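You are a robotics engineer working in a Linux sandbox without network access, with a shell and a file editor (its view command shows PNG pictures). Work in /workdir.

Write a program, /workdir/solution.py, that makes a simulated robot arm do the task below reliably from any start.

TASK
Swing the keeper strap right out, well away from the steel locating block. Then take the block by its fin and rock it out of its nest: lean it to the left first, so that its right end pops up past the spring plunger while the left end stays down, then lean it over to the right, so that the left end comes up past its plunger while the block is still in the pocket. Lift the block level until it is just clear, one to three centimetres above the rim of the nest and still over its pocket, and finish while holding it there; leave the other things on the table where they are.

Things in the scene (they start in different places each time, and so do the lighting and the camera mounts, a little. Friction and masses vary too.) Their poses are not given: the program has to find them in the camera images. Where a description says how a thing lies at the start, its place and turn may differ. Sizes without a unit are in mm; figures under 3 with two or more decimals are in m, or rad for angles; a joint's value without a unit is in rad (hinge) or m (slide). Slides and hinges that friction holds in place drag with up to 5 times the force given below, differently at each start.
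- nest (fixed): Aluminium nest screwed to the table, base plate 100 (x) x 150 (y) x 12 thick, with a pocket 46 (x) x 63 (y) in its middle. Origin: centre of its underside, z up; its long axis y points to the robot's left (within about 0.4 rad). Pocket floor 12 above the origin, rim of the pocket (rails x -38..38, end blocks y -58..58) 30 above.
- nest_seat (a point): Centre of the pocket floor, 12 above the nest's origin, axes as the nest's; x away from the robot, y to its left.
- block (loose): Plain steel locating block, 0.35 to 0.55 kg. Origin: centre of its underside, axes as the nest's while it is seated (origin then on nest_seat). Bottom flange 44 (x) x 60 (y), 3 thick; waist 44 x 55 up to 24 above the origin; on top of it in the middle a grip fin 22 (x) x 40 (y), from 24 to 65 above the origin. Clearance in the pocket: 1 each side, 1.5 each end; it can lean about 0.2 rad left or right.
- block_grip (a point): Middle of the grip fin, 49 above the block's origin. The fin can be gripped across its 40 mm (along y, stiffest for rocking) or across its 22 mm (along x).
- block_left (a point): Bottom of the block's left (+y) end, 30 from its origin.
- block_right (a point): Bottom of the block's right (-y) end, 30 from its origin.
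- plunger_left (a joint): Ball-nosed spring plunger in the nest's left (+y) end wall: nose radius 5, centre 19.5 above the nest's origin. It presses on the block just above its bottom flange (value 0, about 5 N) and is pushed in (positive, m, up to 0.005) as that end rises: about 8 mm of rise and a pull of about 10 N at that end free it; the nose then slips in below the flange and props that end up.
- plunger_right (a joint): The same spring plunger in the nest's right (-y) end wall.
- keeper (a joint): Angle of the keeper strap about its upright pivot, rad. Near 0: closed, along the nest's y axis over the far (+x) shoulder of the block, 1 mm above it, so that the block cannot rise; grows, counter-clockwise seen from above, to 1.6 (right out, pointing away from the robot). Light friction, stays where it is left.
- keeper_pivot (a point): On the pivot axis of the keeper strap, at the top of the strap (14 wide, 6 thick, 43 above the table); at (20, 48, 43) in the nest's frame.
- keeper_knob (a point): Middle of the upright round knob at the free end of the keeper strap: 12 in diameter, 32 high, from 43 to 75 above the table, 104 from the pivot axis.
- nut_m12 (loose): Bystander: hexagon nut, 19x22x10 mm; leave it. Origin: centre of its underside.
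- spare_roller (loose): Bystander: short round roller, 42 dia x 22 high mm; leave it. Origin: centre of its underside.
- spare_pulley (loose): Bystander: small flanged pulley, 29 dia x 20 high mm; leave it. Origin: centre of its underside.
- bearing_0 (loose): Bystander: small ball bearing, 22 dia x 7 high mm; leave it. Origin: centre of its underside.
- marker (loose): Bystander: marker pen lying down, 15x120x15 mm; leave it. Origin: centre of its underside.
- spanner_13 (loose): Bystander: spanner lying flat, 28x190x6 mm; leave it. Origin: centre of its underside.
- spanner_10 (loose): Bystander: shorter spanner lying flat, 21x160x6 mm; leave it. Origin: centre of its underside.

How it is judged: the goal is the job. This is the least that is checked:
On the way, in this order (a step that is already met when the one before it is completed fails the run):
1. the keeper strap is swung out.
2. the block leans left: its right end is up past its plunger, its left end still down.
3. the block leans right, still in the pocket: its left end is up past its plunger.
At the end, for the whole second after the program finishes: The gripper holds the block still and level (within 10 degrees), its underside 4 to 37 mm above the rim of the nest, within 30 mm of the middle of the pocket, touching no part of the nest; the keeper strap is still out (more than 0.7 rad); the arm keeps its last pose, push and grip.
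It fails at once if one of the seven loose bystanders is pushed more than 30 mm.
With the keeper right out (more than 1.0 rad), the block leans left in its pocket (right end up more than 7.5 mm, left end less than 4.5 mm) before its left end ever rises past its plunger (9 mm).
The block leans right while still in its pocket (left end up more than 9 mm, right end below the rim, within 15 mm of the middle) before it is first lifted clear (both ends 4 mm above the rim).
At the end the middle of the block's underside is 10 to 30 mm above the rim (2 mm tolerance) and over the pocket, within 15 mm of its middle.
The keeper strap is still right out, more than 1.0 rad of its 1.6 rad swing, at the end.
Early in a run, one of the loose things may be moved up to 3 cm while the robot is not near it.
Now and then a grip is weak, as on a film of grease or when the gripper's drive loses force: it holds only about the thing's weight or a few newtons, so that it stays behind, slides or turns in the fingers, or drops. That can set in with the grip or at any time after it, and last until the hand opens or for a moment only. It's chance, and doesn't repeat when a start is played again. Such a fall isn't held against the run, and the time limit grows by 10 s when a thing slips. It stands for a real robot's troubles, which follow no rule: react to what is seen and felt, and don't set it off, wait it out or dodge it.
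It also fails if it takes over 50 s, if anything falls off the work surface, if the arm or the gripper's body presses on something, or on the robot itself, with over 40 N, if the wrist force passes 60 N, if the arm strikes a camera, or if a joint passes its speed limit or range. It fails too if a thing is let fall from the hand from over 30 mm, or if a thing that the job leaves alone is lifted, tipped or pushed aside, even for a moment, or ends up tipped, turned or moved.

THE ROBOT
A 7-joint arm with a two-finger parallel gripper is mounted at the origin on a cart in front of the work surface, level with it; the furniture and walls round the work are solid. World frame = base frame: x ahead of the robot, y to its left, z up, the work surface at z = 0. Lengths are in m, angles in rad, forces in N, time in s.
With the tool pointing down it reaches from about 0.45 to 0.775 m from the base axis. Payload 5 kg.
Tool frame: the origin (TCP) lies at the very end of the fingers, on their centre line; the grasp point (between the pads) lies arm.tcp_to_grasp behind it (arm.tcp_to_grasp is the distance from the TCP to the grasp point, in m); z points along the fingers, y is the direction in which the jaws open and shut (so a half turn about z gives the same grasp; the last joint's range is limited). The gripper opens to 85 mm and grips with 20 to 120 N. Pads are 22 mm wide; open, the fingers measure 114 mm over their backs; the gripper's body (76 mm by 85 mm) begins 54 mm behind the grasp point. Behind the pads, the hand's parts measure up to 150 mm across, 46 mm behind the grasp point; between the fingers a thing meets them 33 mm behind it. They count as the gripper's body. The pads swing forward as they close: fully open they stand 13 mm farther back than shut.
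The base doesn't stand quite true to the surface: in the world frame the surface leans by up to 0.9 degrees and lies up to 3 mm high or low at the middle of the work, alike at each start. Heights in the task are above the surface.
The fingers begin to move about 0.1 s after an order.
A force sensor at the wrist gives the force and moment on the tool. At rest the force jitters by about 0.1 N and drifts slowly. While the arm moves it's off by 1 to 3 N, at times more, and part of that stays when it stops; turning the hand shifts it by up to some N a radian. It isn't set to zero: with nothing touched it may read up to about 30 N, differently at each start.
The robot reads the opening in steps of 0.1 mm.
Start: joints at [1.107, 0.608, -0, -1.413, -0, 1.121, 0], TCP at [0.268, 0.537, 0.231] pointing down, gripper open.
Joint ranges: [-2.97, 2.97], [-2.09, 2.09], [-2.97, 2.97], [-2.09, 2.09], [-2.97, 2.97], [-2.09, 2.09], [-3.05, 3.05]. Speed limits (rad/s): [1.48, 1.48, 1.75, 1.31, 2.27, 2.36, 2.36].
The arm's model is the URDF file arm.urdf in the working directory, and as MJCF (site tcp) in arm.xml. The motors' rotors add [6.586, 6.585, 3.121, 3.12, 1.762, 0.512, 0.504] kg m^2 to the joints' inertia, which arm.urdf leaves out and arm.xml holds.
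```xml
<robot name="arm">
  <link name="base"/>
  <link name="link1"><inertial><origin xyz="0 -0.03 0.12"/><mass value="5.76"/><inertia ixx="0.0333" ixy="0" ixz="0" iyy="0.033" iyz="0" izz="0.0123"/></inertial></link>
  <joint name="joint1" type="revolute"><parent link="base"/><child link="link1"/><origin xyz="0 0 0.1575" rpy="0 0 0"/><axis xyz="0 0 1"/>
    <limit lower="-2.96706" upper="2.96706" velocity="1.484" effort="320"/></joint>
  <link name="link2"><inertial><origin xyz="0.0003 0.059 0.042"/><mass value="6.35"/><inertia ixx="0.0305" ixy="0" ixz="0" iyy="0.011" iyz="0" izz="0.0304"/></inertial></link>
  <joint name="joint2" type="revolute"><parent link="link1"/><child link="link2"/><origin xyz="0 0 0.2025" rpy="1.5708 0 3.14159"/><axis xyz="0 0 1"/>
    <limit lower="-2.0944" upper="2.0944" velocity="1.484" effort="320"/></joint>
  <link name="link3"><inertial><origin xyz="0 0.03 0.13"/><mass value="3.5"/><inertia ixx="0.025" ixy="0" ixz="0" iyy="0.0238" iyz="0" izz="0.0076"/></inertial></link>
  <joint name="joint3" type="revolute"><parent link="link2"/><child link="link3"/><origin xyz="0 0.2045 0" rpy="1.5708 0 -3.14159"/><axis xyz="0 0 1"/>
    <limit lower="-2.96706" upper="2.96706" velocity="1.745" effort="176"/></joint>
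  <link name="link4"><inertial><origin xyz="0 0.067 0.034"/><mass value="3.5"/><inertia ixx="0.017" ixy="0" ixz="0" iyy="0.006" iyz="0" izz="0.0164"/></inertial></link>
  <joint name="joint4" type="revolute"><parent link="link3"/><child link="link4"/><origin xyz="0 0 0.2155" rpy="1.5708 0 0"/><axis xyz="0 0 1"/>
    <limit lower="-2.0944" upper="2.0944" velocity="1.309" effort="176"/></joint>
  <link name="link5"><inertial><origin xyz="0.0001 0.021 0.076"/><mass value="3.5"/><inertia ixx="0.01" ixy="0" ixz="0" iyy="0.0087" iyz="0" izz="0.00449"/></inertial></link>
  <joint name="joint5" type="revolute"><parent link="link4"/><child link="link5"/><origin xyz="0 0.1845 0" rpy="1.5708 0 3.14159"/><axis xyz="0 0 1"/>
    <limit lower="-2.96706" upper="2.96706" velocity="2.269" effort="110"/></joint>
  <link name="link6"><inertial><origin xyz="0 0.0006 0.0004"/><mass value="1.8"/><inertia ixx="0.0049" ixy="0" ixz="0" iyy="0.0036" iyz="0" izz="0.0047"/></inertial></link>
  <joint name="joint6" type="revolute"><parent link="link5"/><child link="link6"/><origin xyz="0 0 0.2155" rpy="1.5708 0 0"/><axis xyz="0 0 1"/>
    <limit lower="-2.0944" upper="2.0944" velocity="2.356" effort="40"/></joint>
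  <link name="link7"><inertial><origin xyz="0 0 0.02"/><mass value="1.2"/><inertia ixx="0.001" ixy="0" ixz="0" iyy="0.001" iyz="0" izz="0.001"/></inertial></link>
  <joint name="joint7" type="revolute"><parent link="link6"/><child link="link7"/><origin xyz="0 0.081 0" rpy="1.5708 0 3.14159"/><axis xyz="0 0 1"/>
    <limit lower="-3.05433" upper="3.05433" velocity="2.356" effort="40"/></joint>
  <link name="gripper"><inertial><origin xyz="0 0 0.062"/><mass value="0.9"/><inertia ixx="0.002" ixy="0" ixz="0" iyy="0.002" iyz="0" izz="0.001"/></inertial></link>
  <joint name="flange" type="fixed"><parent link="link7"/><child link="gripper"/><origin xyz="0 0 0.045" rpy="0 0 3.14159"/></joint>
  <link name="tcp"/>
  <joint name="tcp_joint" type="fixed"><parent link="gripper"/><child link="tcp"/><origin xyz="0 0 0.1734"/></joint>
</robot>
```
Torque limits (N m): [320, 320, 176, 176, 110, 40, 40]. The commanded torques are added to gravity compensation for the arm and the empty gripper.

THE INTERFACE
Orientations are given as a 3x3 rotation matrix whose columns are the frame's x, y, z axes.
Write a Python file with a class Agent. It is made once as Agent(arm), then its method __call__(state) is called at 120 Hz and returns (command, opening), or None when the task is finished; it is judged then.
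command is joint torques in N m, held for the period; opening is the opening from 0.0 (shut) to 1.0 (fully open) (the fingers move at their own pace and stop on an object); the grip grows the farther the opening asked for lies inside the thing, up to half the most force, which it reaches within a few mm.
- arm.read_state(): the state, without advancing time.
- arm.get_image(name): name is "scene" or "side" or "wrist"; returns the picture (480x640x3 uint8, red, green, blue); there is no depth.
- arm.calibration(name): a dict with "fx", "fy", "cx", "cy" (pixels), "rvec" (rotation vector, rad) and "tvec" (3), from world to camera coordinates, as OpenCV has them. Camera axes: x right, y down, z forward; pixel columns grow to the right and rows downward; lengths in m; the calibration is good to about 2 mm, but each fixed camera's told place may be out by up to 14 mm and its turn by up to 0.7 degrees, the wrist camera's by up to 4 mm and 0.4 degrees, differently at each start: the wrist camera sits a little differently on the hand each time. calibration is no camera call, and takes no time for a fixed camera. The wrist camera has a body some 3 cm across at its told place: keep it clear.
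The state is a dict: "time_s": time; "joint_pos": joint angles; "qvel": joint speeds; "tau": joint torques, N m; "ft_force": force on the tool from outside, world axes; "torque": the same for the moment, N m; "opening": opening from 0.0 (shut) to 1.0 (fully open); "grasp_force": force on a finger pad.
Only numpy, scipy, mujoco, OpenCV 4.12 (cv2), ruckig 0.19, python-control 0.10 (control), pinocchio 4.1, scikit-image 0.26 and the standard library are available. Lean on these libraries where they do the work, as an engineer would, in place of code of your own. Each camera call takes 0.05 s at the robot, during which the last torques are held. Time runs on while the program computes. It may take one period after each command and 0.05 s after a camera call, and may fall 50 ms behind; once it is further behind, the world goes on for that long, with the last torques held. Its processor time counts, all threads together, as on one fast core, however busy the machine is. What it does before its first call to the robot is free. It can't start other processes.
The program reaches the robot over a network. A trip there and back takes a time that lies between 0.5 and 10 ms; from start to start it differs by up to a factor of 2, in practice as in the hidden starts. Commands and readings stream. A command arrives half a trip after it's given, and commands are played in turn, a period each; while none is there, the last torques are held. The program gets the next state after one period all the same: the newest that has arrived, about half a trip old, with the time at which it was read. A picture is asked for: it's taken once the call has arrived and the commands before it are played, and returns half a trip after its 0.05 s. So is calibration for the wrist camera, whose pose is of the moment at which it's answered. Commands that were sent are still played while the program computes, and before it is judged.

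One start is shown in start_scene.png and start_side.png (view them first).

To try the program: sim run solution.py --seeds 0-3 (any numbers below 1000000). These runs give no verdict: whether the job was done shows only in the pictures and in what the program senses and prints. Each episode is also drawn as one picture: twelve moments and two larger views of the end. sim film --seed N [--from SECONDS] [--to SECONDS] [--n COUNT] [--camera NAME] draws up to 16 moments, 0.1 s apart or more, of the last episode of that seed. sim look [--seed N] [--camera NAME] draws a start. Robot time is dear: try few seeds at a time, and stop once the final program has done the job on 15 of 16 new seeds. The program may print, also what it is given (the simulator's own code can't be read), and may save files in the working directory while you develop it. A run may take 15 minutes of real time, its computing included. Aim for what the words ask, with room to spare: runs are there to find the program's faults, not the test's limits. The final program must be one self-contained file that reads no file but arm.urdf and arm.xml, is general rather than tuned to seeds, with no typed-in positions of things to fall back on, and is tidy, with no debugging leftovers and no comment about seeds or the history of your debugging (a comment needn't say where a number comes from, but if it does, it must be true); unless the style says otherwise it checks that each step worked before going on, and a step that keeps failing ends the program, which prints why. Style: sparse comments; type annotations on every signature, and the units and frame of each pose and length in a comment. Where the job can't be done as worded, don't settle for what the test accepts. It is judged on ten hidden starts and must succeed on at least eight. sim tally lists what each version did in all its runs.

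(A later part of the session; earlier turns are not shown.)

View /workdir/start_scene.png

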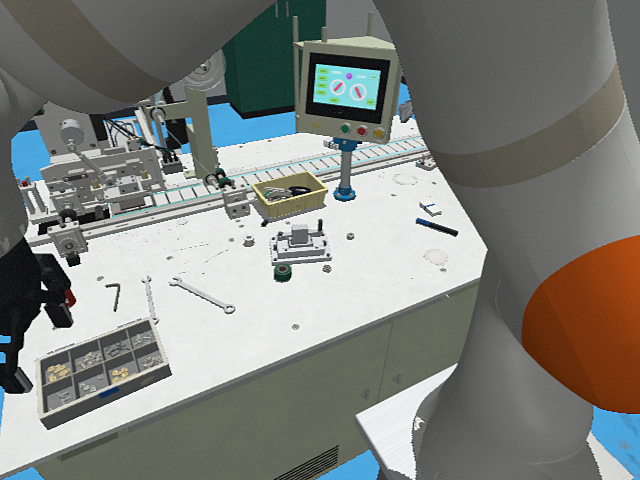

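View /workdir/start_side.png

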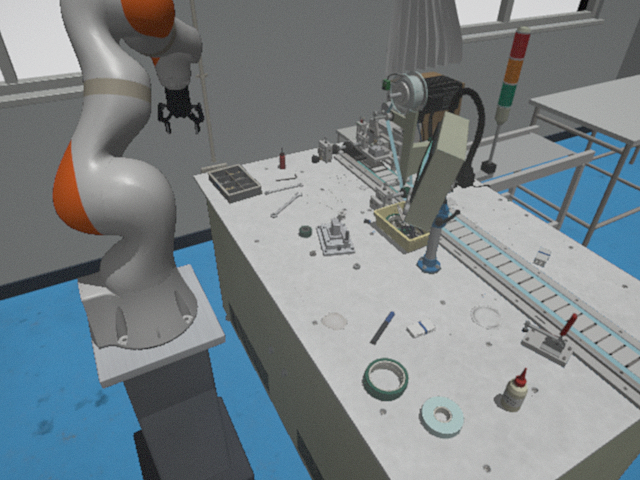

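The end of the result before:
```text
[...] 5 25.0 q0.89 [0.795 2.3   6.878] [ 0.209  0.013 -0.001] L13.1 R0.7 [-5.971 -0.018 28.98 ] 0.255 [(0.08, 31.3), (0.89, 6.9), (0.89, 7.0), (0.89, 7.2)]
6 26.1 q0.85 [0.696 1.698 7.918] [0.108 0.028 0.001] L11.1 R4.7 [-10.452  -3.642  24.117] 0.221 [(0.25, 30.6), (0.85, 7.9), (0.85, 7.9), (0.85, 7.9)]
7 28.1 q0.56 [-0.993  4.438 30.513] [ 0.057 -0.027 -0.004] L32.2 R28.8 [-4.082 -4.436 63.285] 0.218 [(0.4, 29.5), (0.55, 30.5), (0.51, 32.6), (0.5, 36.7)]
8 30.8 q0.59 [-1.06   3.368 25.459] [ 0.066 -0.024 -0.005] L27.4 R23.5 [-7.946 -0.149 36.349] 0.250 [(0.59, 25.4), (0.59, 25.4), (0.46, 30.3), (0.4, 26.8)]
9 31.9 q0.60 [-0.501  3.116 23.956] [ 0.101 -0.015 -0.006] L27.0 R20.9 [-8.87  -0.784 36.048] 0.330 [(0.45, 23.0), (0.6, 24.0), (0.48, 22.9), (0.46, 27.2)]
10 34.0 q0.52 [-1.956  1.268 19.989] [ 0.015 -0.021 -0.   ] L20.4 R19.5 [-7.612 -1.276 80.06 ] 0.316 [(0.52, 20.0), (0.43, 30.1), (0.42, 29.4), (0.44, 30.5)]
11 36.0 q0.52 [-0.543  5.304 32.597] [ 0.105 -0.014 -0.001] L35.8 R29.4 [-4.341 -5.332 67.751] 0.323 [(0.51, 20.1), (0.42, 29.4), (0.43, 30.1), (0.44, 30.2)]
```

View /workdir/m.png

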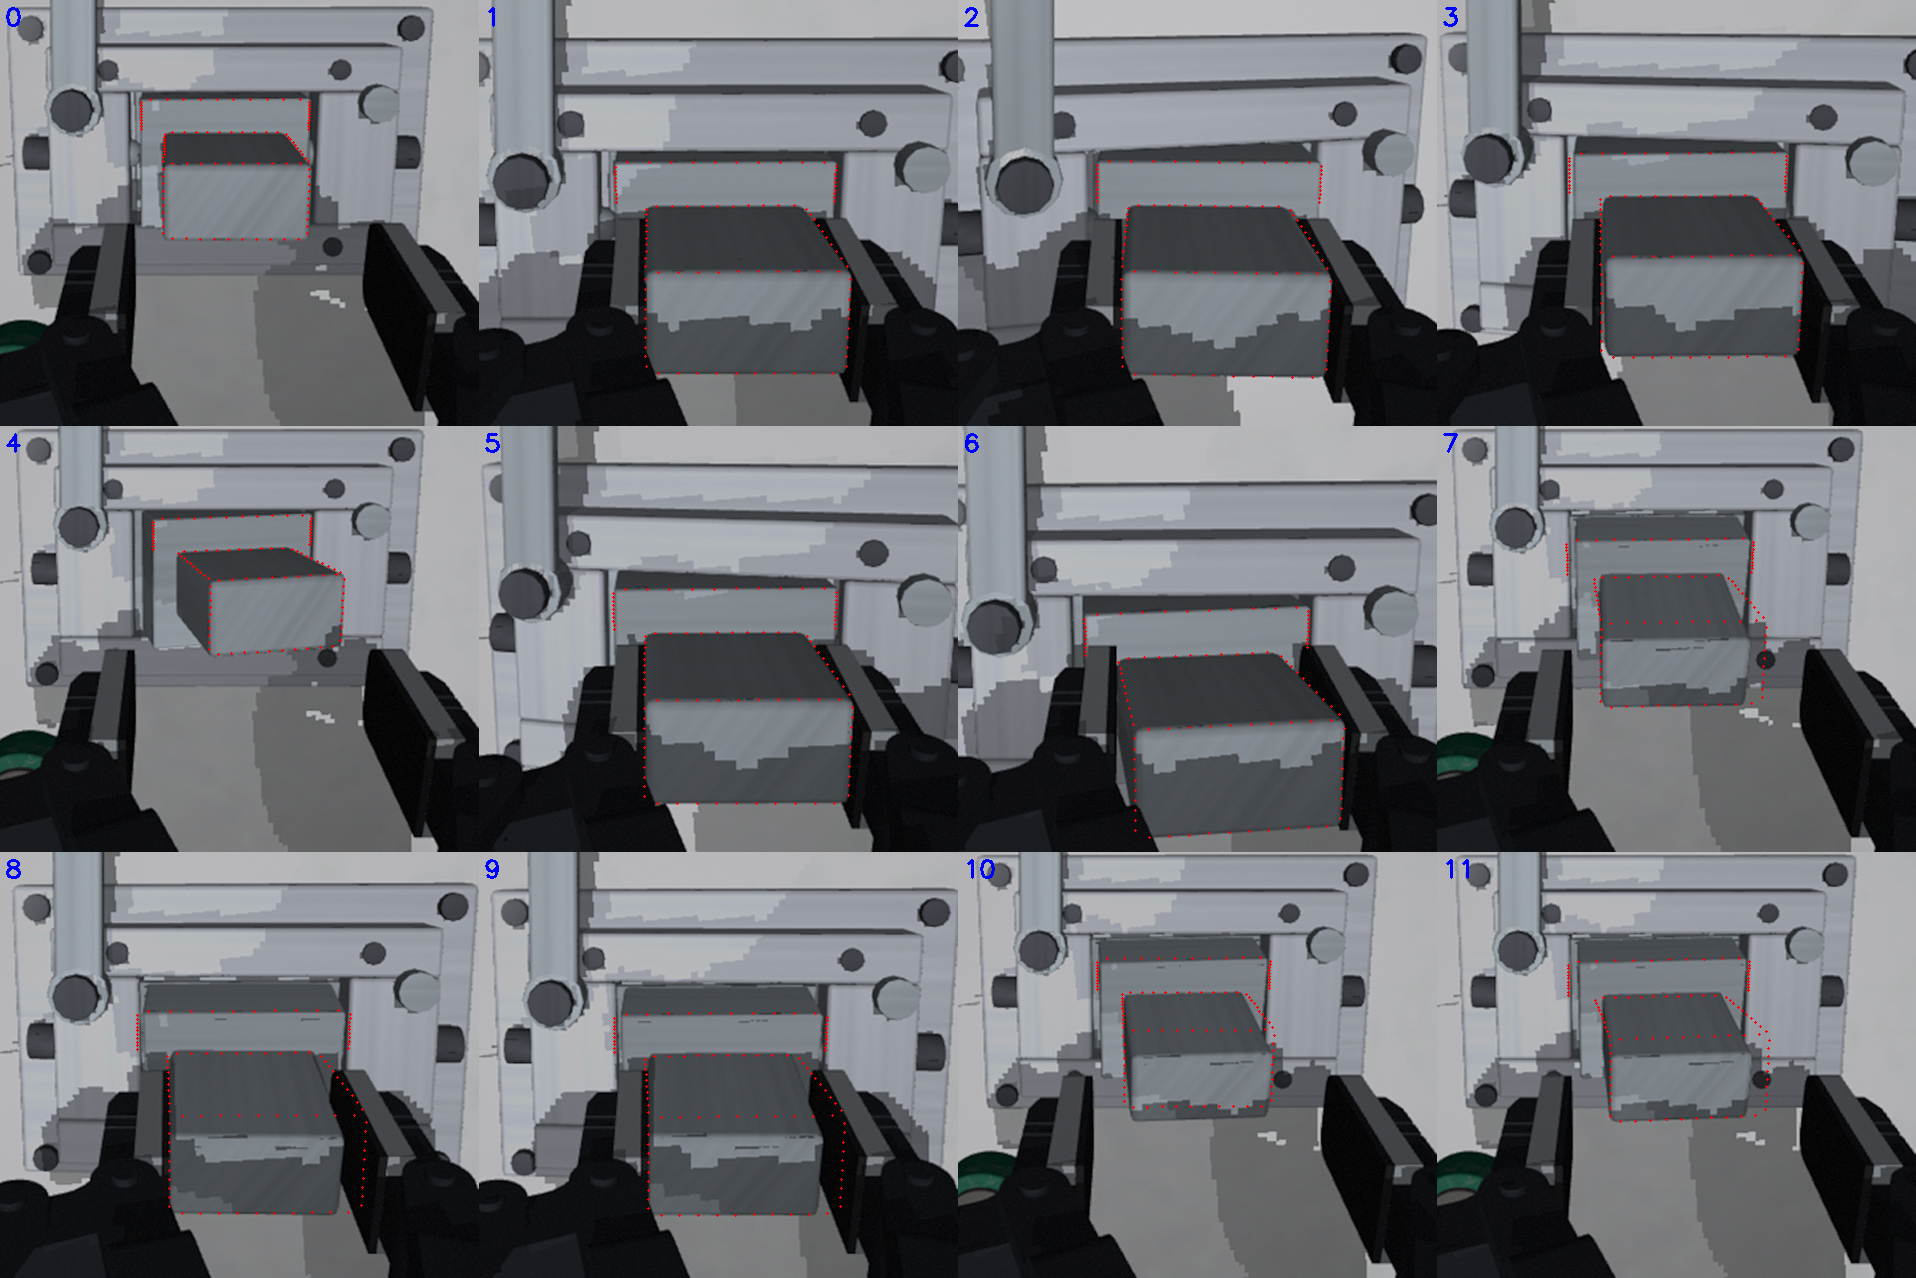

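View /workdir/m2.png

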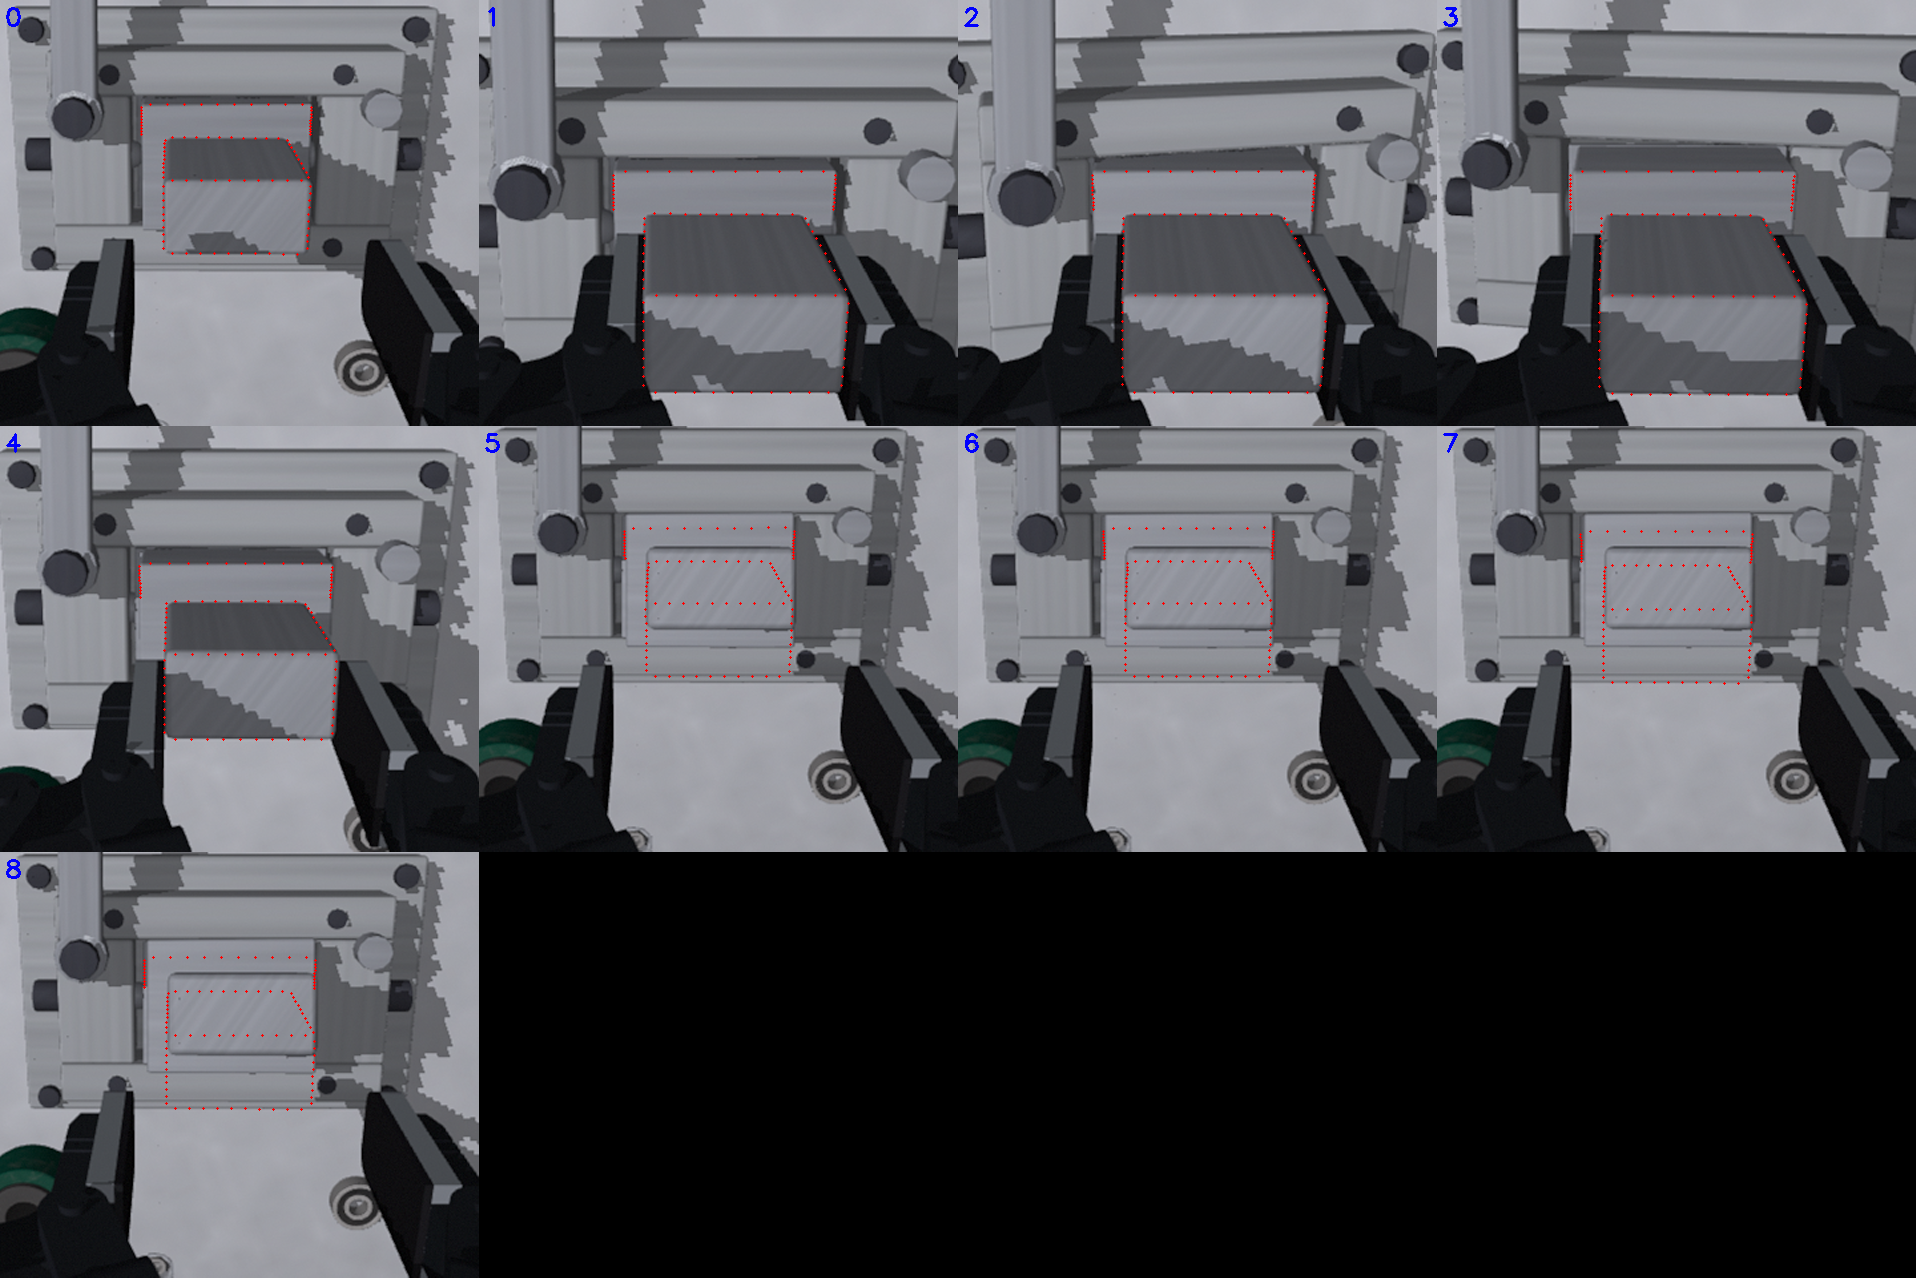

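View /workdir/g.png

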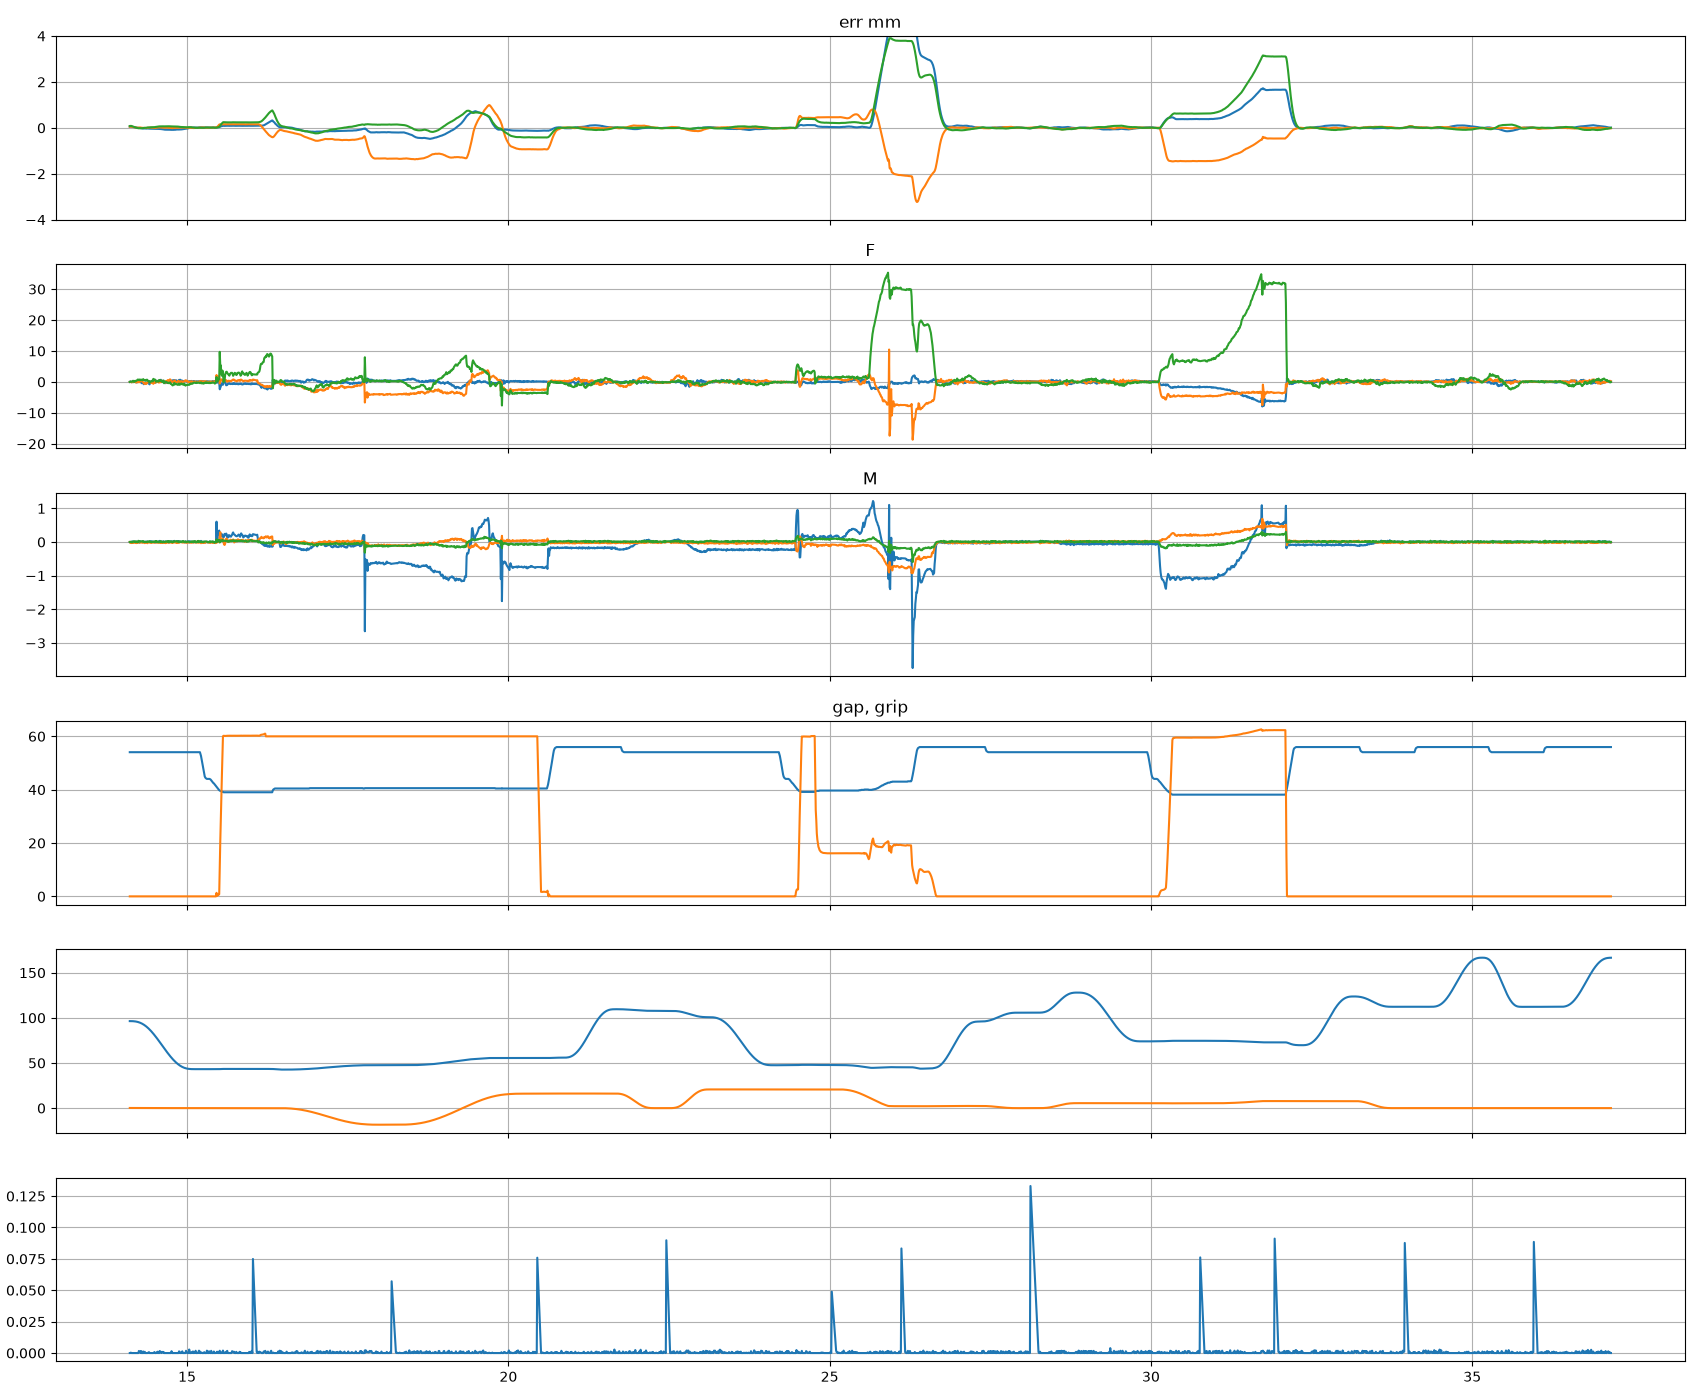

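```bash
cd /workdir; python3 - <<'E'
s=open('part_a.py').read()
a=s.index('# The edges that a camera');b=s.index('JAW_SPAN =')
s=s[:a]+'''# The block's upper edges. They are rounded, so they show a little inside the stated sizes.
# Those at the pads are directed so that their normals in the picture point into the fin.
PAD_EDGES = np.array([
    [(-10, 19.6, 64.6), (10, 19.6, 64.6)], [(10, -19.6, 64.6), (-10, -19.6, 64.6)],
    [(10.6, 19.6, 64), (10.6, 19.6, 25)], [(10.6, -19.6, 25), (10.6, -19.6, 64)]]) * MM
OPEN_EDGES = np.array([
    [(-10.6, -19, 64.6), (-10.6, 19, 64.6)], [(10.6, -19, 64.6), (10.6, 19, 64.6)],
    [(10.6, -19, 24.2), (10.6, 19, 24.2)], [(21.6, -27, 23.6), (21.6, 27, 23.6)],
    [(11, 27.3, 23.6), (21, 27.3, 23.6)], [(11, -27.3, 23.6), (21, -27.3, 23.6)]]) * MM
EDGES_BEHIND_FINGERS = np.array([
    [(-21.6, -27, 23.6), (-21.6, 27, 23.6)],
    [(-21, 27.3, 23.6), (10, 27.3, 23.6)], [(-21, -27.3, 23.6), (10, -27.3, 23.6)]]) * MM
FIN_CORE = np.array([(-10, -19, 24), (10, 19, 64)]) * MM  # a box that hides what lies behind it

'''+s[b:]
open('part_a.py','w').write(s)
E
cat > part_b.py <<'E'

@dataclass(frozen=True)
class Rock:
    """The block's pose in the nest frame, of the middle of its underside."""

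    y: float  # m
    z: float  # m above the pocket floor
    roll: float  # rad about x; positive leans right
    x: float = 0.0  # m
    pitch: float = 0.0  # rad about y; a block left on both plungers tips over them

    @classmethod
    def of(cls, nest_T_block: Array) -> "Rock":
        """From a measured pose; what the pocket and its floor fix is set to zero."""
        x, y, z = nest_T_block[:3, 3]
        roll, pitch, _ = rotvec_of(nest_T_block)
        if abs(pitch) > 0.04:
            return cls(y, z - FLOOR_Z, roll, x, pitch)
        upright = cls(y, z - FLOOR_Z, roll)
        return cls(y, 0, 0) if max(upright.left, upright.right) < ON_FLOOR else upright

    @property
    def nest_T_block(self) -> Array:
        return pose((self.x, self.y, FLOOR_Z + self.z), (self.roll, self.pitch, 0))

    @property
    def left(self) -> float:
        """Height of the left end above the pocket floor, m."""
        return self.z + HALF_LENGTH * np.sin(self.roll)

    @property
    def right(self) -> float:
        """Height of the right end above the pocket floor, m."""
        return self.z - HALF_LENGTH * np.sin(self.roll)

    def __str__(self) -> str:
        return (f"left end {self.left / MM:.1f} mm, right end {self.right / MM:.1f} mm above the "
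                f"floor, {self.y / MM:.1f} mm off centre, tipped {self.pitch:.2f} rad")


def edge_strength(slope: Array, normal: Array, one_way: Array) -> Array:
    """0 to 1: how clearly the brightness slope (..., 2) shows an edge with that normal.

    Where `one_way` holds, only an edge that is brighter on the normal's side counts.
    """
    across = slope[..., 0] * normal[..., 0] + slope[..., 1] * normal[..., 1]
    along = slope[..., 0] * normal[..., 1] - slope[..., 1] * normal[..., 0]
    return across ** 2 / (across ** 2 + 6 * along ** 2 + 0.015 ** 2) * (~one_way | (across > 0))


def clear_of_fin(points: Array, eye: Array) -> Array:
    """Whether the fin leaves the points in sight of the eye; all in the block frame, m."""
    enter, leave = 0.0, 1.0
    for axis in range(3):
        ray = eye[..., axis] - points[..., axis] + 1e-9
        a, b = ((face - points[..., axis]) / ray for face in FIN_CORE[:, axis])
        enter, leave = np.maximum(enter, np.minimum(a, b)), np.minimum(leave, np.maximum(a, b))
    return enter >= leave


def block_guesses() -> Array:
    """nest_T_block for the ways the block can lie or hang in and above its pocket."""
    upright = [Rock(y * MM, z * MM, roll) for y, z, roll in product(
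        np.arange(-3, 3.1, 1), np.arange(0, 44, 1.25), np.linspace(-0.225, 0.225, 19))]
    tipped = [Rock(y * MM, z * MM, roll, x * MM, pitch) for y, z, roll, x, pitch in product(
        (-1.2, 0, 1.2), (10, 12, 19), (-0.05, -0.025, 0, 0.025, 0.05), (-3, -1.5, 0, 1.5, 3),
        np.linspace(-0.42, 0.42, 28))]
    return np.array([rock.nest_T_block for rock in upright + tipped
                     if min(rock.left, rock.right) > -1.5 * MM])


class BlockFinder:
    """Fits the block's edges to a picture: a search through guesses, then Gauss-Newton steps."""

    DIRECTIONS = 16  # of edge normals in the search

    def __init__(self, guesses: Array, gripped: bool) -> None:
        edges = np.vstack([PAD_EDGES, OPEN_EDGES] + ([] if gripped else [EDGES_BEHIND_FINGERS]))
        self.one_way = gripped & (np.arange(len(edges)) < len(PAD_EDGES))  # the pads are black
        # Edge, point along it, xyz: m, block frame.
        self.points = np.linspace(edges[:, 0], edges[:, 1], 12, axis=1)[:, 1:-1]
        self.guesses = guesses
        self.guess_inverses = np.linalg.inv(guesses).astype(np.float32)
        self.guess_points = np.array([apply(guess, self.points[:, ::3]) for guess in guesses],
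                                     np.float32)

    def _outline(self, picture: Picture, cam_T_block: Array) -> tuple[Array, Array, Array]:
        """Pixels along each edge, each edge's unit normal there, and each pixel's weight."""
        pixels = picture.project(apply(cam_T_block, self.points))
        along = pixels[:, -1] - pixels[:, 0]
        length = np.linalg.norm(along, axis=1, keepdims=True)
        weights = np.sqrt(length) * clear_of_fin(self.points, np.linalg.inv(cam_T_block)[:3, 3])
        return pixels, along[:, ::-1] * [-1, 1] / length, weights / weights.mean()

    def _best_guesses(self, picture: Picture, slope: Array, cam_T_nest: Array) -> list[Array]:
        # Half-size maps of edge strength, one per direction, one-way and two-way, in one column.
        small = cv2.resize(slope, None, fx=0.5, fy=0.5, interpolation=cv2.INTER_AREA)
        maps = np.array([cv2.GaussianBlur(edge_strength(small, normal, np.True_), (0, 0), 1.0)
                         for normal in circle(self.DIRECTIONS).astype(np.float32)])
        maps = np.vstack([maps + np.roll(maps, self.DIRECTIONS // 2, axis=0), maps])

        points = apply(cam_T_nest.astype(np.float32), self.guess_points.reshape(-1, 3))
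        pixels = picture.project(points).reshape(*self.guess_points.shape[:-1], 2) / 2 - 0.25
        du, dv = np.moveaxis(pixels[:, :, -1] - pixels[:, :, 0], -1, 0)
        direction = np.rint(np.arctan2(du, -dv) / (2 * np.pi) * self.DIRECTIONS) % self.DIRECTIONS
        rows = small.shape[0]
        pixels[..., 1] = pixels[..., 1].clip(0, rows - 1)
        pixels[..., 1] += rows * (direction + self.DIRECTIONS * self.one_way)[..., None]
        strength = picture.sample(pixels.reshape(len(pixels), -1, 2), np.vstack(maps))
        eyes = (self.guess_inverses @ np.linalg.inv(cam_T_nest)[:, 3])[:, None]
        weights = np.sqrt(np.hypot(du, dv)) * clear_of_fin(self.points.mean(axis=1), eyes)
        score = np.average(strength.reshape(pixels.shape[:-1]).mean(axis=2), 1, weights)

        ranked = np.argsort(-score)[:400]
        chosen = []
        while len(ranked) and len(chosen) < 8:
            chosen.append(self.guesses[ranked[0]])
            apart = abs(self.guess_points[ranked] - self.guess_points[ranked[0]])
            ranked = ranked[apart.max(axis=(1, 2, 3)) > 2.2 * MM]
        return chosen

    def _refine(self, picture: Picture, slope: Array, cam_T_nest: Array,
                nest_T_block: Array) -> tuple[float, Array]:
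        """How well the edges fit (0 to 1) and the refined nest_T_block."""
        # The pocket keeps x (m) and the yaw (rad) near zero, x less so for a tipped block.
        play = np.array([(0.7 + 6 * abs(rotvec_of(nest_T_block)[1])) * MM, 0.015])
        prior = np.eye(6)[[0, 5]] / play[:, None]
        for reach in (5, 4, 3, 2, 2):  # px
            pixels, normals, weights = self._outline(picture, cam_T_nest @ nest_T_block)
            normal = normals[:, None, None]
            offsets = np.linspace(-reach, reach, 4 * reach + 1)
            slopes = picture.sample(pixels[:, :, None] + offsets[:, None] * normal, slope)
            strength = edge_strength(slopes, normal, self.one_way[:, None, None])
            steepness = np.linalg.norm(slopes, axis=-1) * np.exp(-(offsets / reach) ** 2 / 2)
            peak = (strength * steepness).argmax(axis=-1)
            miss = offsets[peak].ravel()
            trust = np.take_along_axis(strength, peak[..., None], -1).ravel() * weights.ravel()
            moved = [picture.project(apply(cam_T_nest @ nest_T_block @ pose6(nudge), self.points))
                     for nudge in np.eye(6) * 1e-5]
            jacobian = ((moved - pixels) * normals[:, None]).sum(axis=-1).reshape(6, -1).T / 1e-5
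            stray = np.array([nest_T_block[0, 3], rotvec_of(nest_T_block)[2]]) / play
            step = np.zeros(6)
            for _ in range(3):
                weight = trust / (4 + (4 * (miss - jacobian @ step) / reach) ** 2)
                step = np.linalg.solve(
                    jacobian.T * weight @ jacobian + prior.T @ prior + 400 * np.eye(6),
                    jacobian.T * weight @ miss - prior.T @ stray)
            nest_T_block = nest_T_block @ pose6(step)
        pixels, normals, weights = self._outline(picture, cam_T_nest @ nest_T_block)
        slopes = picture.sample(pixels, slope)
        strength = edge_strength(slopes, normals[:, None], self.one_way[:, None])
        return float(np.mean(strength * weights)), nest_T_block

    def find(self, picture: Picture, cam_T_nest: Array, expected: Rock) -> Optional[Array]:
        """nest_T_block, or None if the block is not seen."""
        slope = np.dstack([cv2.Sobel(picture.log_grey, -1, *order, scale=1 / 8)
                           for order in ((1, 0), (0, 1))])
        starts = [expected.nest_T_block] + self._best_guesses(picture, slope, cam_T_nest)
        fits = [self._refine(picture, slope, cam_T_nest, start) for start in starts]
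        self.fits = fits
        quality, nest_T_block = max(fits, key=lambda fit: fit[0])
        return nest_T_block if quality > 0.6 else None

E
python3 - <<'E'
s=open('t3.py').read()
s=s.replace("bf=BlockFinder();","G=block_guesses();BF=[BlockFinder(G,False),BlockFinder(G,True)];print(len(G));")
s=s.replace("ok=bf.find(p,C,Rock(0,.03,0),v['state']['opening']<.55)","bf=BF[int(v['state']['opening']<.55)];ok=bf.find(p,C,Rock(0,.03,0))")
s=s.replace("[(round(q,2),round(float(b[2,3]*1e3-12),1)) for q,b in bf.fits][:4]","'2nd %.2f'%max([0]+[q for q,b in bf.fits if abs(apply(b,bf.points)-apply(B,bf.points)).max()>.003]),[q>max(f[0] for f in bf.fits)-.04 for q,b in bf.fits].index(True)")
s=s.replace("bf._outline(p,C@B)[0].reshape(-1,2)","bf._outline(p,C@B)[0][bf._outline(p,C@B)[2]>0]")
open('t3.py','w').write(s)
E
sh build.sh; export OMP_NUM_THREADS=1 OPENBLAS_NUM_THREADS=1; python3 t3.py data/r_1535*; python3 t3.py data/r_15581_2114.pkl data/r_15498_2088.pkl
```

View /workdir/m.png

```text
10808
data/r_15354_1965.pkl
0 13.7 q0.91 [0.076 0.165 0.085] [0.001 0.005 0.001] L0.0 R0.0 [-6.468 -0.026 85.632] 0.167 2nd 0.84 1
1 15.7 q0.90 [-0.101  0.373 -0.29 ] [ 0.003  0.01  -0.002] L0.0 R0.0 [-6.651 -0.456 31.385] 0.107 2nd 0.63 1
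2 17.9 q0.88 [0.156 0.474 5.032] [-0.181  0.011 -0.003] L-0.4 R10.4 [-6.723 -0.429 31.353] 0.104 2nd 0.58 1
3 20.2 q0.90 [ 0.508  1.33  14.535] [ 0.13  0.01 -0.  ] L18.4 R10.6 [-6.844 -0.608 31.478] 0.101 2nd 0.67 1
4 22.2 q0.90 [ 0.047 -0.584 37.908] [-0.005  0.01   0.001] L37.8 R38.1 [-6.552 -0.248 31.214] 0.110 2nd 0.00 0
5 22.8 q0.90 [-0.586 -0.462 37.375] [-0.001  0.01   0.002] L37.3 R37.4 [-6.489 -0.189 31.3  ] 0.112 2nd 0.00 0
data/r_15354_1966.pkl
0 13.6 q0.89 [-0.006 -0.11   0.805] [-0.007  0.015  0.004] L0.0 R0.0 [ 3.648  0.306 85.426] 0.143 2nd 0.79 1
1 15.7 q0.88 [-0.263 -0.351 -0.303] [-0.006  0.01   0.003] L0.0 R0.0 [ 3.257  0.239 31.708] 0.133 2nd 0.63 1
2 17.8 q0.87 [-0.259  0.099  5.109] [-0.191  0.011  0.002] L-0.6 R10.8 [ 3.238  0.199 31.717] 0.119 2nd 0.14 1
3 20.1 q0.87 [-0.184  0.632 14.728] [0.122 0.012 0.004] L18.4 R11.1 [ 3.178  0.418 31.614] 0.083 2nd 0.13 1
4 22.2 q0.88 [-0.445 -0.155 37.82 ] [-0.     0.015  0.005] L37.8 R37.8 [ 3.234  0.426 31.546] 0.086 2nd 0.00 0
5 22.7 q0.88 [-0.707 -0.15  37.864] [-0.     0.012  0.005] L37.9 R37.9 [ 3.29   0.45  31.601] 0.112 2nd 0.00 1
data/r_15355_1964.pkl
0 14.1 q0.83 [ 0.191 -0.094  1.248] [-0.009  0.006  0.003] L0.0 R0.0 [-6.067  1.169 86.965] 0.117 2nd 0.74 1
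1 16.2 q0.84 [-0.111 -0.428 -0.649] [-0.01   0.004  0.004] L0.0 R0.0 [-6.721  0.56  31.727] 0.108 2nd 0.59 1
2 18.3 q0.83 [-0.009 -0.107  4.907] [-0.195  0.007  0.002] L-0.9 R10.7 [-6.769  0.52  31.6  ] 0.115 2nd 0.52 1
3 20.6 q0.83 [-0.13   1.177 14.475] [0.131 0.006 0.003] L18.4 R10.6 [-6.698  0.367 31.671] 0.104 2nd 0.58 1
4 22.6 q0.83 [-0.819  0.891 37.849] [0.013 0.008 0.001] L38.2 R37.5 [-6.572 -0.344 31.445] 0.182 2nd 0.66 0
5 23.2 q0.80 [-1.326  0.526 37.836] [ 0.005  0.006 -0.001] L38.0 R37.7 [-6.294 -0.644 31.324] 0.100 2nd 0.55 1
data/r_15356_1968.pkl
0 14.2 q0.89 [-0.014 -0.509  0.26 ] [-0.011  0.002  0.006] L0.0 R0.0 [-7.093 -0.545 84.284] 0.112 2nd 0.85 1
1 16.3 q0.91 [-0.006  0.108  0.009] [-0.001  0.004  0.003] L0.0 R0.0 [-6.575  0.112 31.112] 0.080 2nd 0.65 1
2 18.4 q0.93 [ 0.156 -0.157  5.276] [-0.189  0.006  0.005] L-0.4 R10.9 [-6.817  0.298 31.27 ] 0.093 2nd 0.62 1
3 20.7 q0.90 [ 0.191  1.436 14.431] [0.13  0.005 0.002] L18.3 R10.5 [-6.667  0.062 31.325] 0.096 2nd 0.65 1
4 22.8 q0.90 [-0.386  0.117 37.882] [-0.002  0.005  0.003] L37.8 R37.9 [-6.42   0.211 30.999] 0.090 2nd 0.00 0
5 23.3 q0.91 [-0.989  0.248 37.625] [0.    0.006 0.002] L37.6 R37.6 [-6.263  0.26  30.923] 0.106 2nd 0.73 1
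10808
data/r_15581_2114.pkl
0 13.7 q0.91 [ 0.137 -0.216  1.089] [-0.011  0.013  0.006] L0.0 R0.0 [-2.937 -0.301 84.2  ] 0.184 2nd 0.80 1
1 15.7 q0.92 [-0.155  0.215  0.142] [-0.     0.016  0.001] L0.0 R0.0 [-2.86  -0.116 31.136] 0.124 2nd 0.66 1
2 17.9 q0.92 [-0.066  0.403  5.449] [-0.185  0.015 -0.   ] L-0.1 R11.0 [-2.911 -0.117 31.208] 0.133 2nd 0.61 1
3 20.1 q0.92 [ 0.136  0.345 16.148] [ 0.129  0.022 -0.003] L20.0 R12.3 [-2.721 -0.568 29.917] 0.107 2nd 0.75 1
4 22.2 q0.83 [-0.133 -0.174 12.429] [-0.001  0.068 -0.   ] L12.4 R12.5 [-5.007 -0.208 55.564] 0.096 2nd 0.65 1
5 24.2 q0.88 [-1.125 -0.652 14.149] [-0.013  0.275 -0.002] L13.8 R14.5 [-3.56   0.586 82.121] 0.127 2nd 0.72 1
6 26.3 q0.88 [-1.078 -0.448 14.688] [-0.01   0.276 -0.001] L14.4 R15.0 [-3.51   0.405 81.588] 0.121 2nd 0.75 1
7 28.4 q0.89 [-0.85  -0.582 14.507] [-0.012  0.272  0.001] L14.1 R14.9 [-3.246  0.567 81.9  ] 0.115 2nd 0.70 1
8 30.4 q0.86 [-0.958 -0.563 14.425] [-0.012  0.272 -0.   ] L14.1 R14.8 [-3.388  0.547 81.955] 0.098 2nd 0.73 1
data/r_15498_2088.pkl
0 14.0 q0.92 [-0.378 -0.279 -1.964] [-0.     0.006 -0.002] L0.0 R0.0 [-8.062 -0.549 86.034] 0.151 2nd 0.85 1
1 16.0 q0.91 [-0.064 -0.779  0.027] [-0.004  0.01   0.001] L0.0 R0.0 [-6.687  0.229 30.715] 0.087 2nd 0.67 1
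2 18.2 q0.88 [ 0.317 -2.212  7.005] [-0.226  0.011  0.002] L0.3 R13.7 [-5.798  1.896 28.925] 0.090 2nd 0.17 1
3 20.4 q0.90 [ 0.988  2.572 10.022] [0.17  0.02  0.001] L15.1 R5.0 [-5.695 -0.975 33.587] 0.097 2nd 0.67 1
4 22.5 q0.88 [0.407 2.177 5.246] [ 0.21   0.011 -0.004] L11.5 R-1.0 [-6.839 -2.246 90.482] 0.104 2nd 0.71 1
5 25.0 q0.90 [0.697 2.285 6.874] [ 0.209  0.015 -0.002] L13.1 R0.7 [-6.068 -0.002 28.967] 0.105 2nd 0.66 1
6 26.1 q0.88 [0.594 1.736 8.364] [0.108 0.035 0.001] L11.6 R5.1 [-10.484  -3.689  23.662] 0.120 2nd 0.78 1
7 28.1 q0.88 [ 0.791  1.591 13.185] [ 0.008 -0.208  0.008] L13.4 R13.0 [-4.901 -1.594 80.686] 0.146 2nd 0.47 1
8 30.8 q0.83 [ 0.601  1.159 10.432] [ 0.014 -0.215  0.004] L10.8 R10.0 [-8.918  2.872 51.295] 0.134 2nd 0.80 1
9 31.9 q0.84 [0.844 1.428 8.781] [ 0.051 -0.195 -0.001] L10.3 R7.2 [-10.208   2.107  51.042] 0.126 2nd 0.81 3
10 34.0 q0.88 [ 1.039  0.413 13.627] [ 0.013 -0.193  0.015] L14.0 R13.3 [-5.6   -0.421 86.798] 0.157 2nd 0.87 2
11 36.0 q0.87 [ 1.028  1.704 12.93 ] [ 0.038 -0.199  0.012] L14.1 R11.8 [-5.724 -1.734 87.432] 0.150 2nd 0.68 1
```

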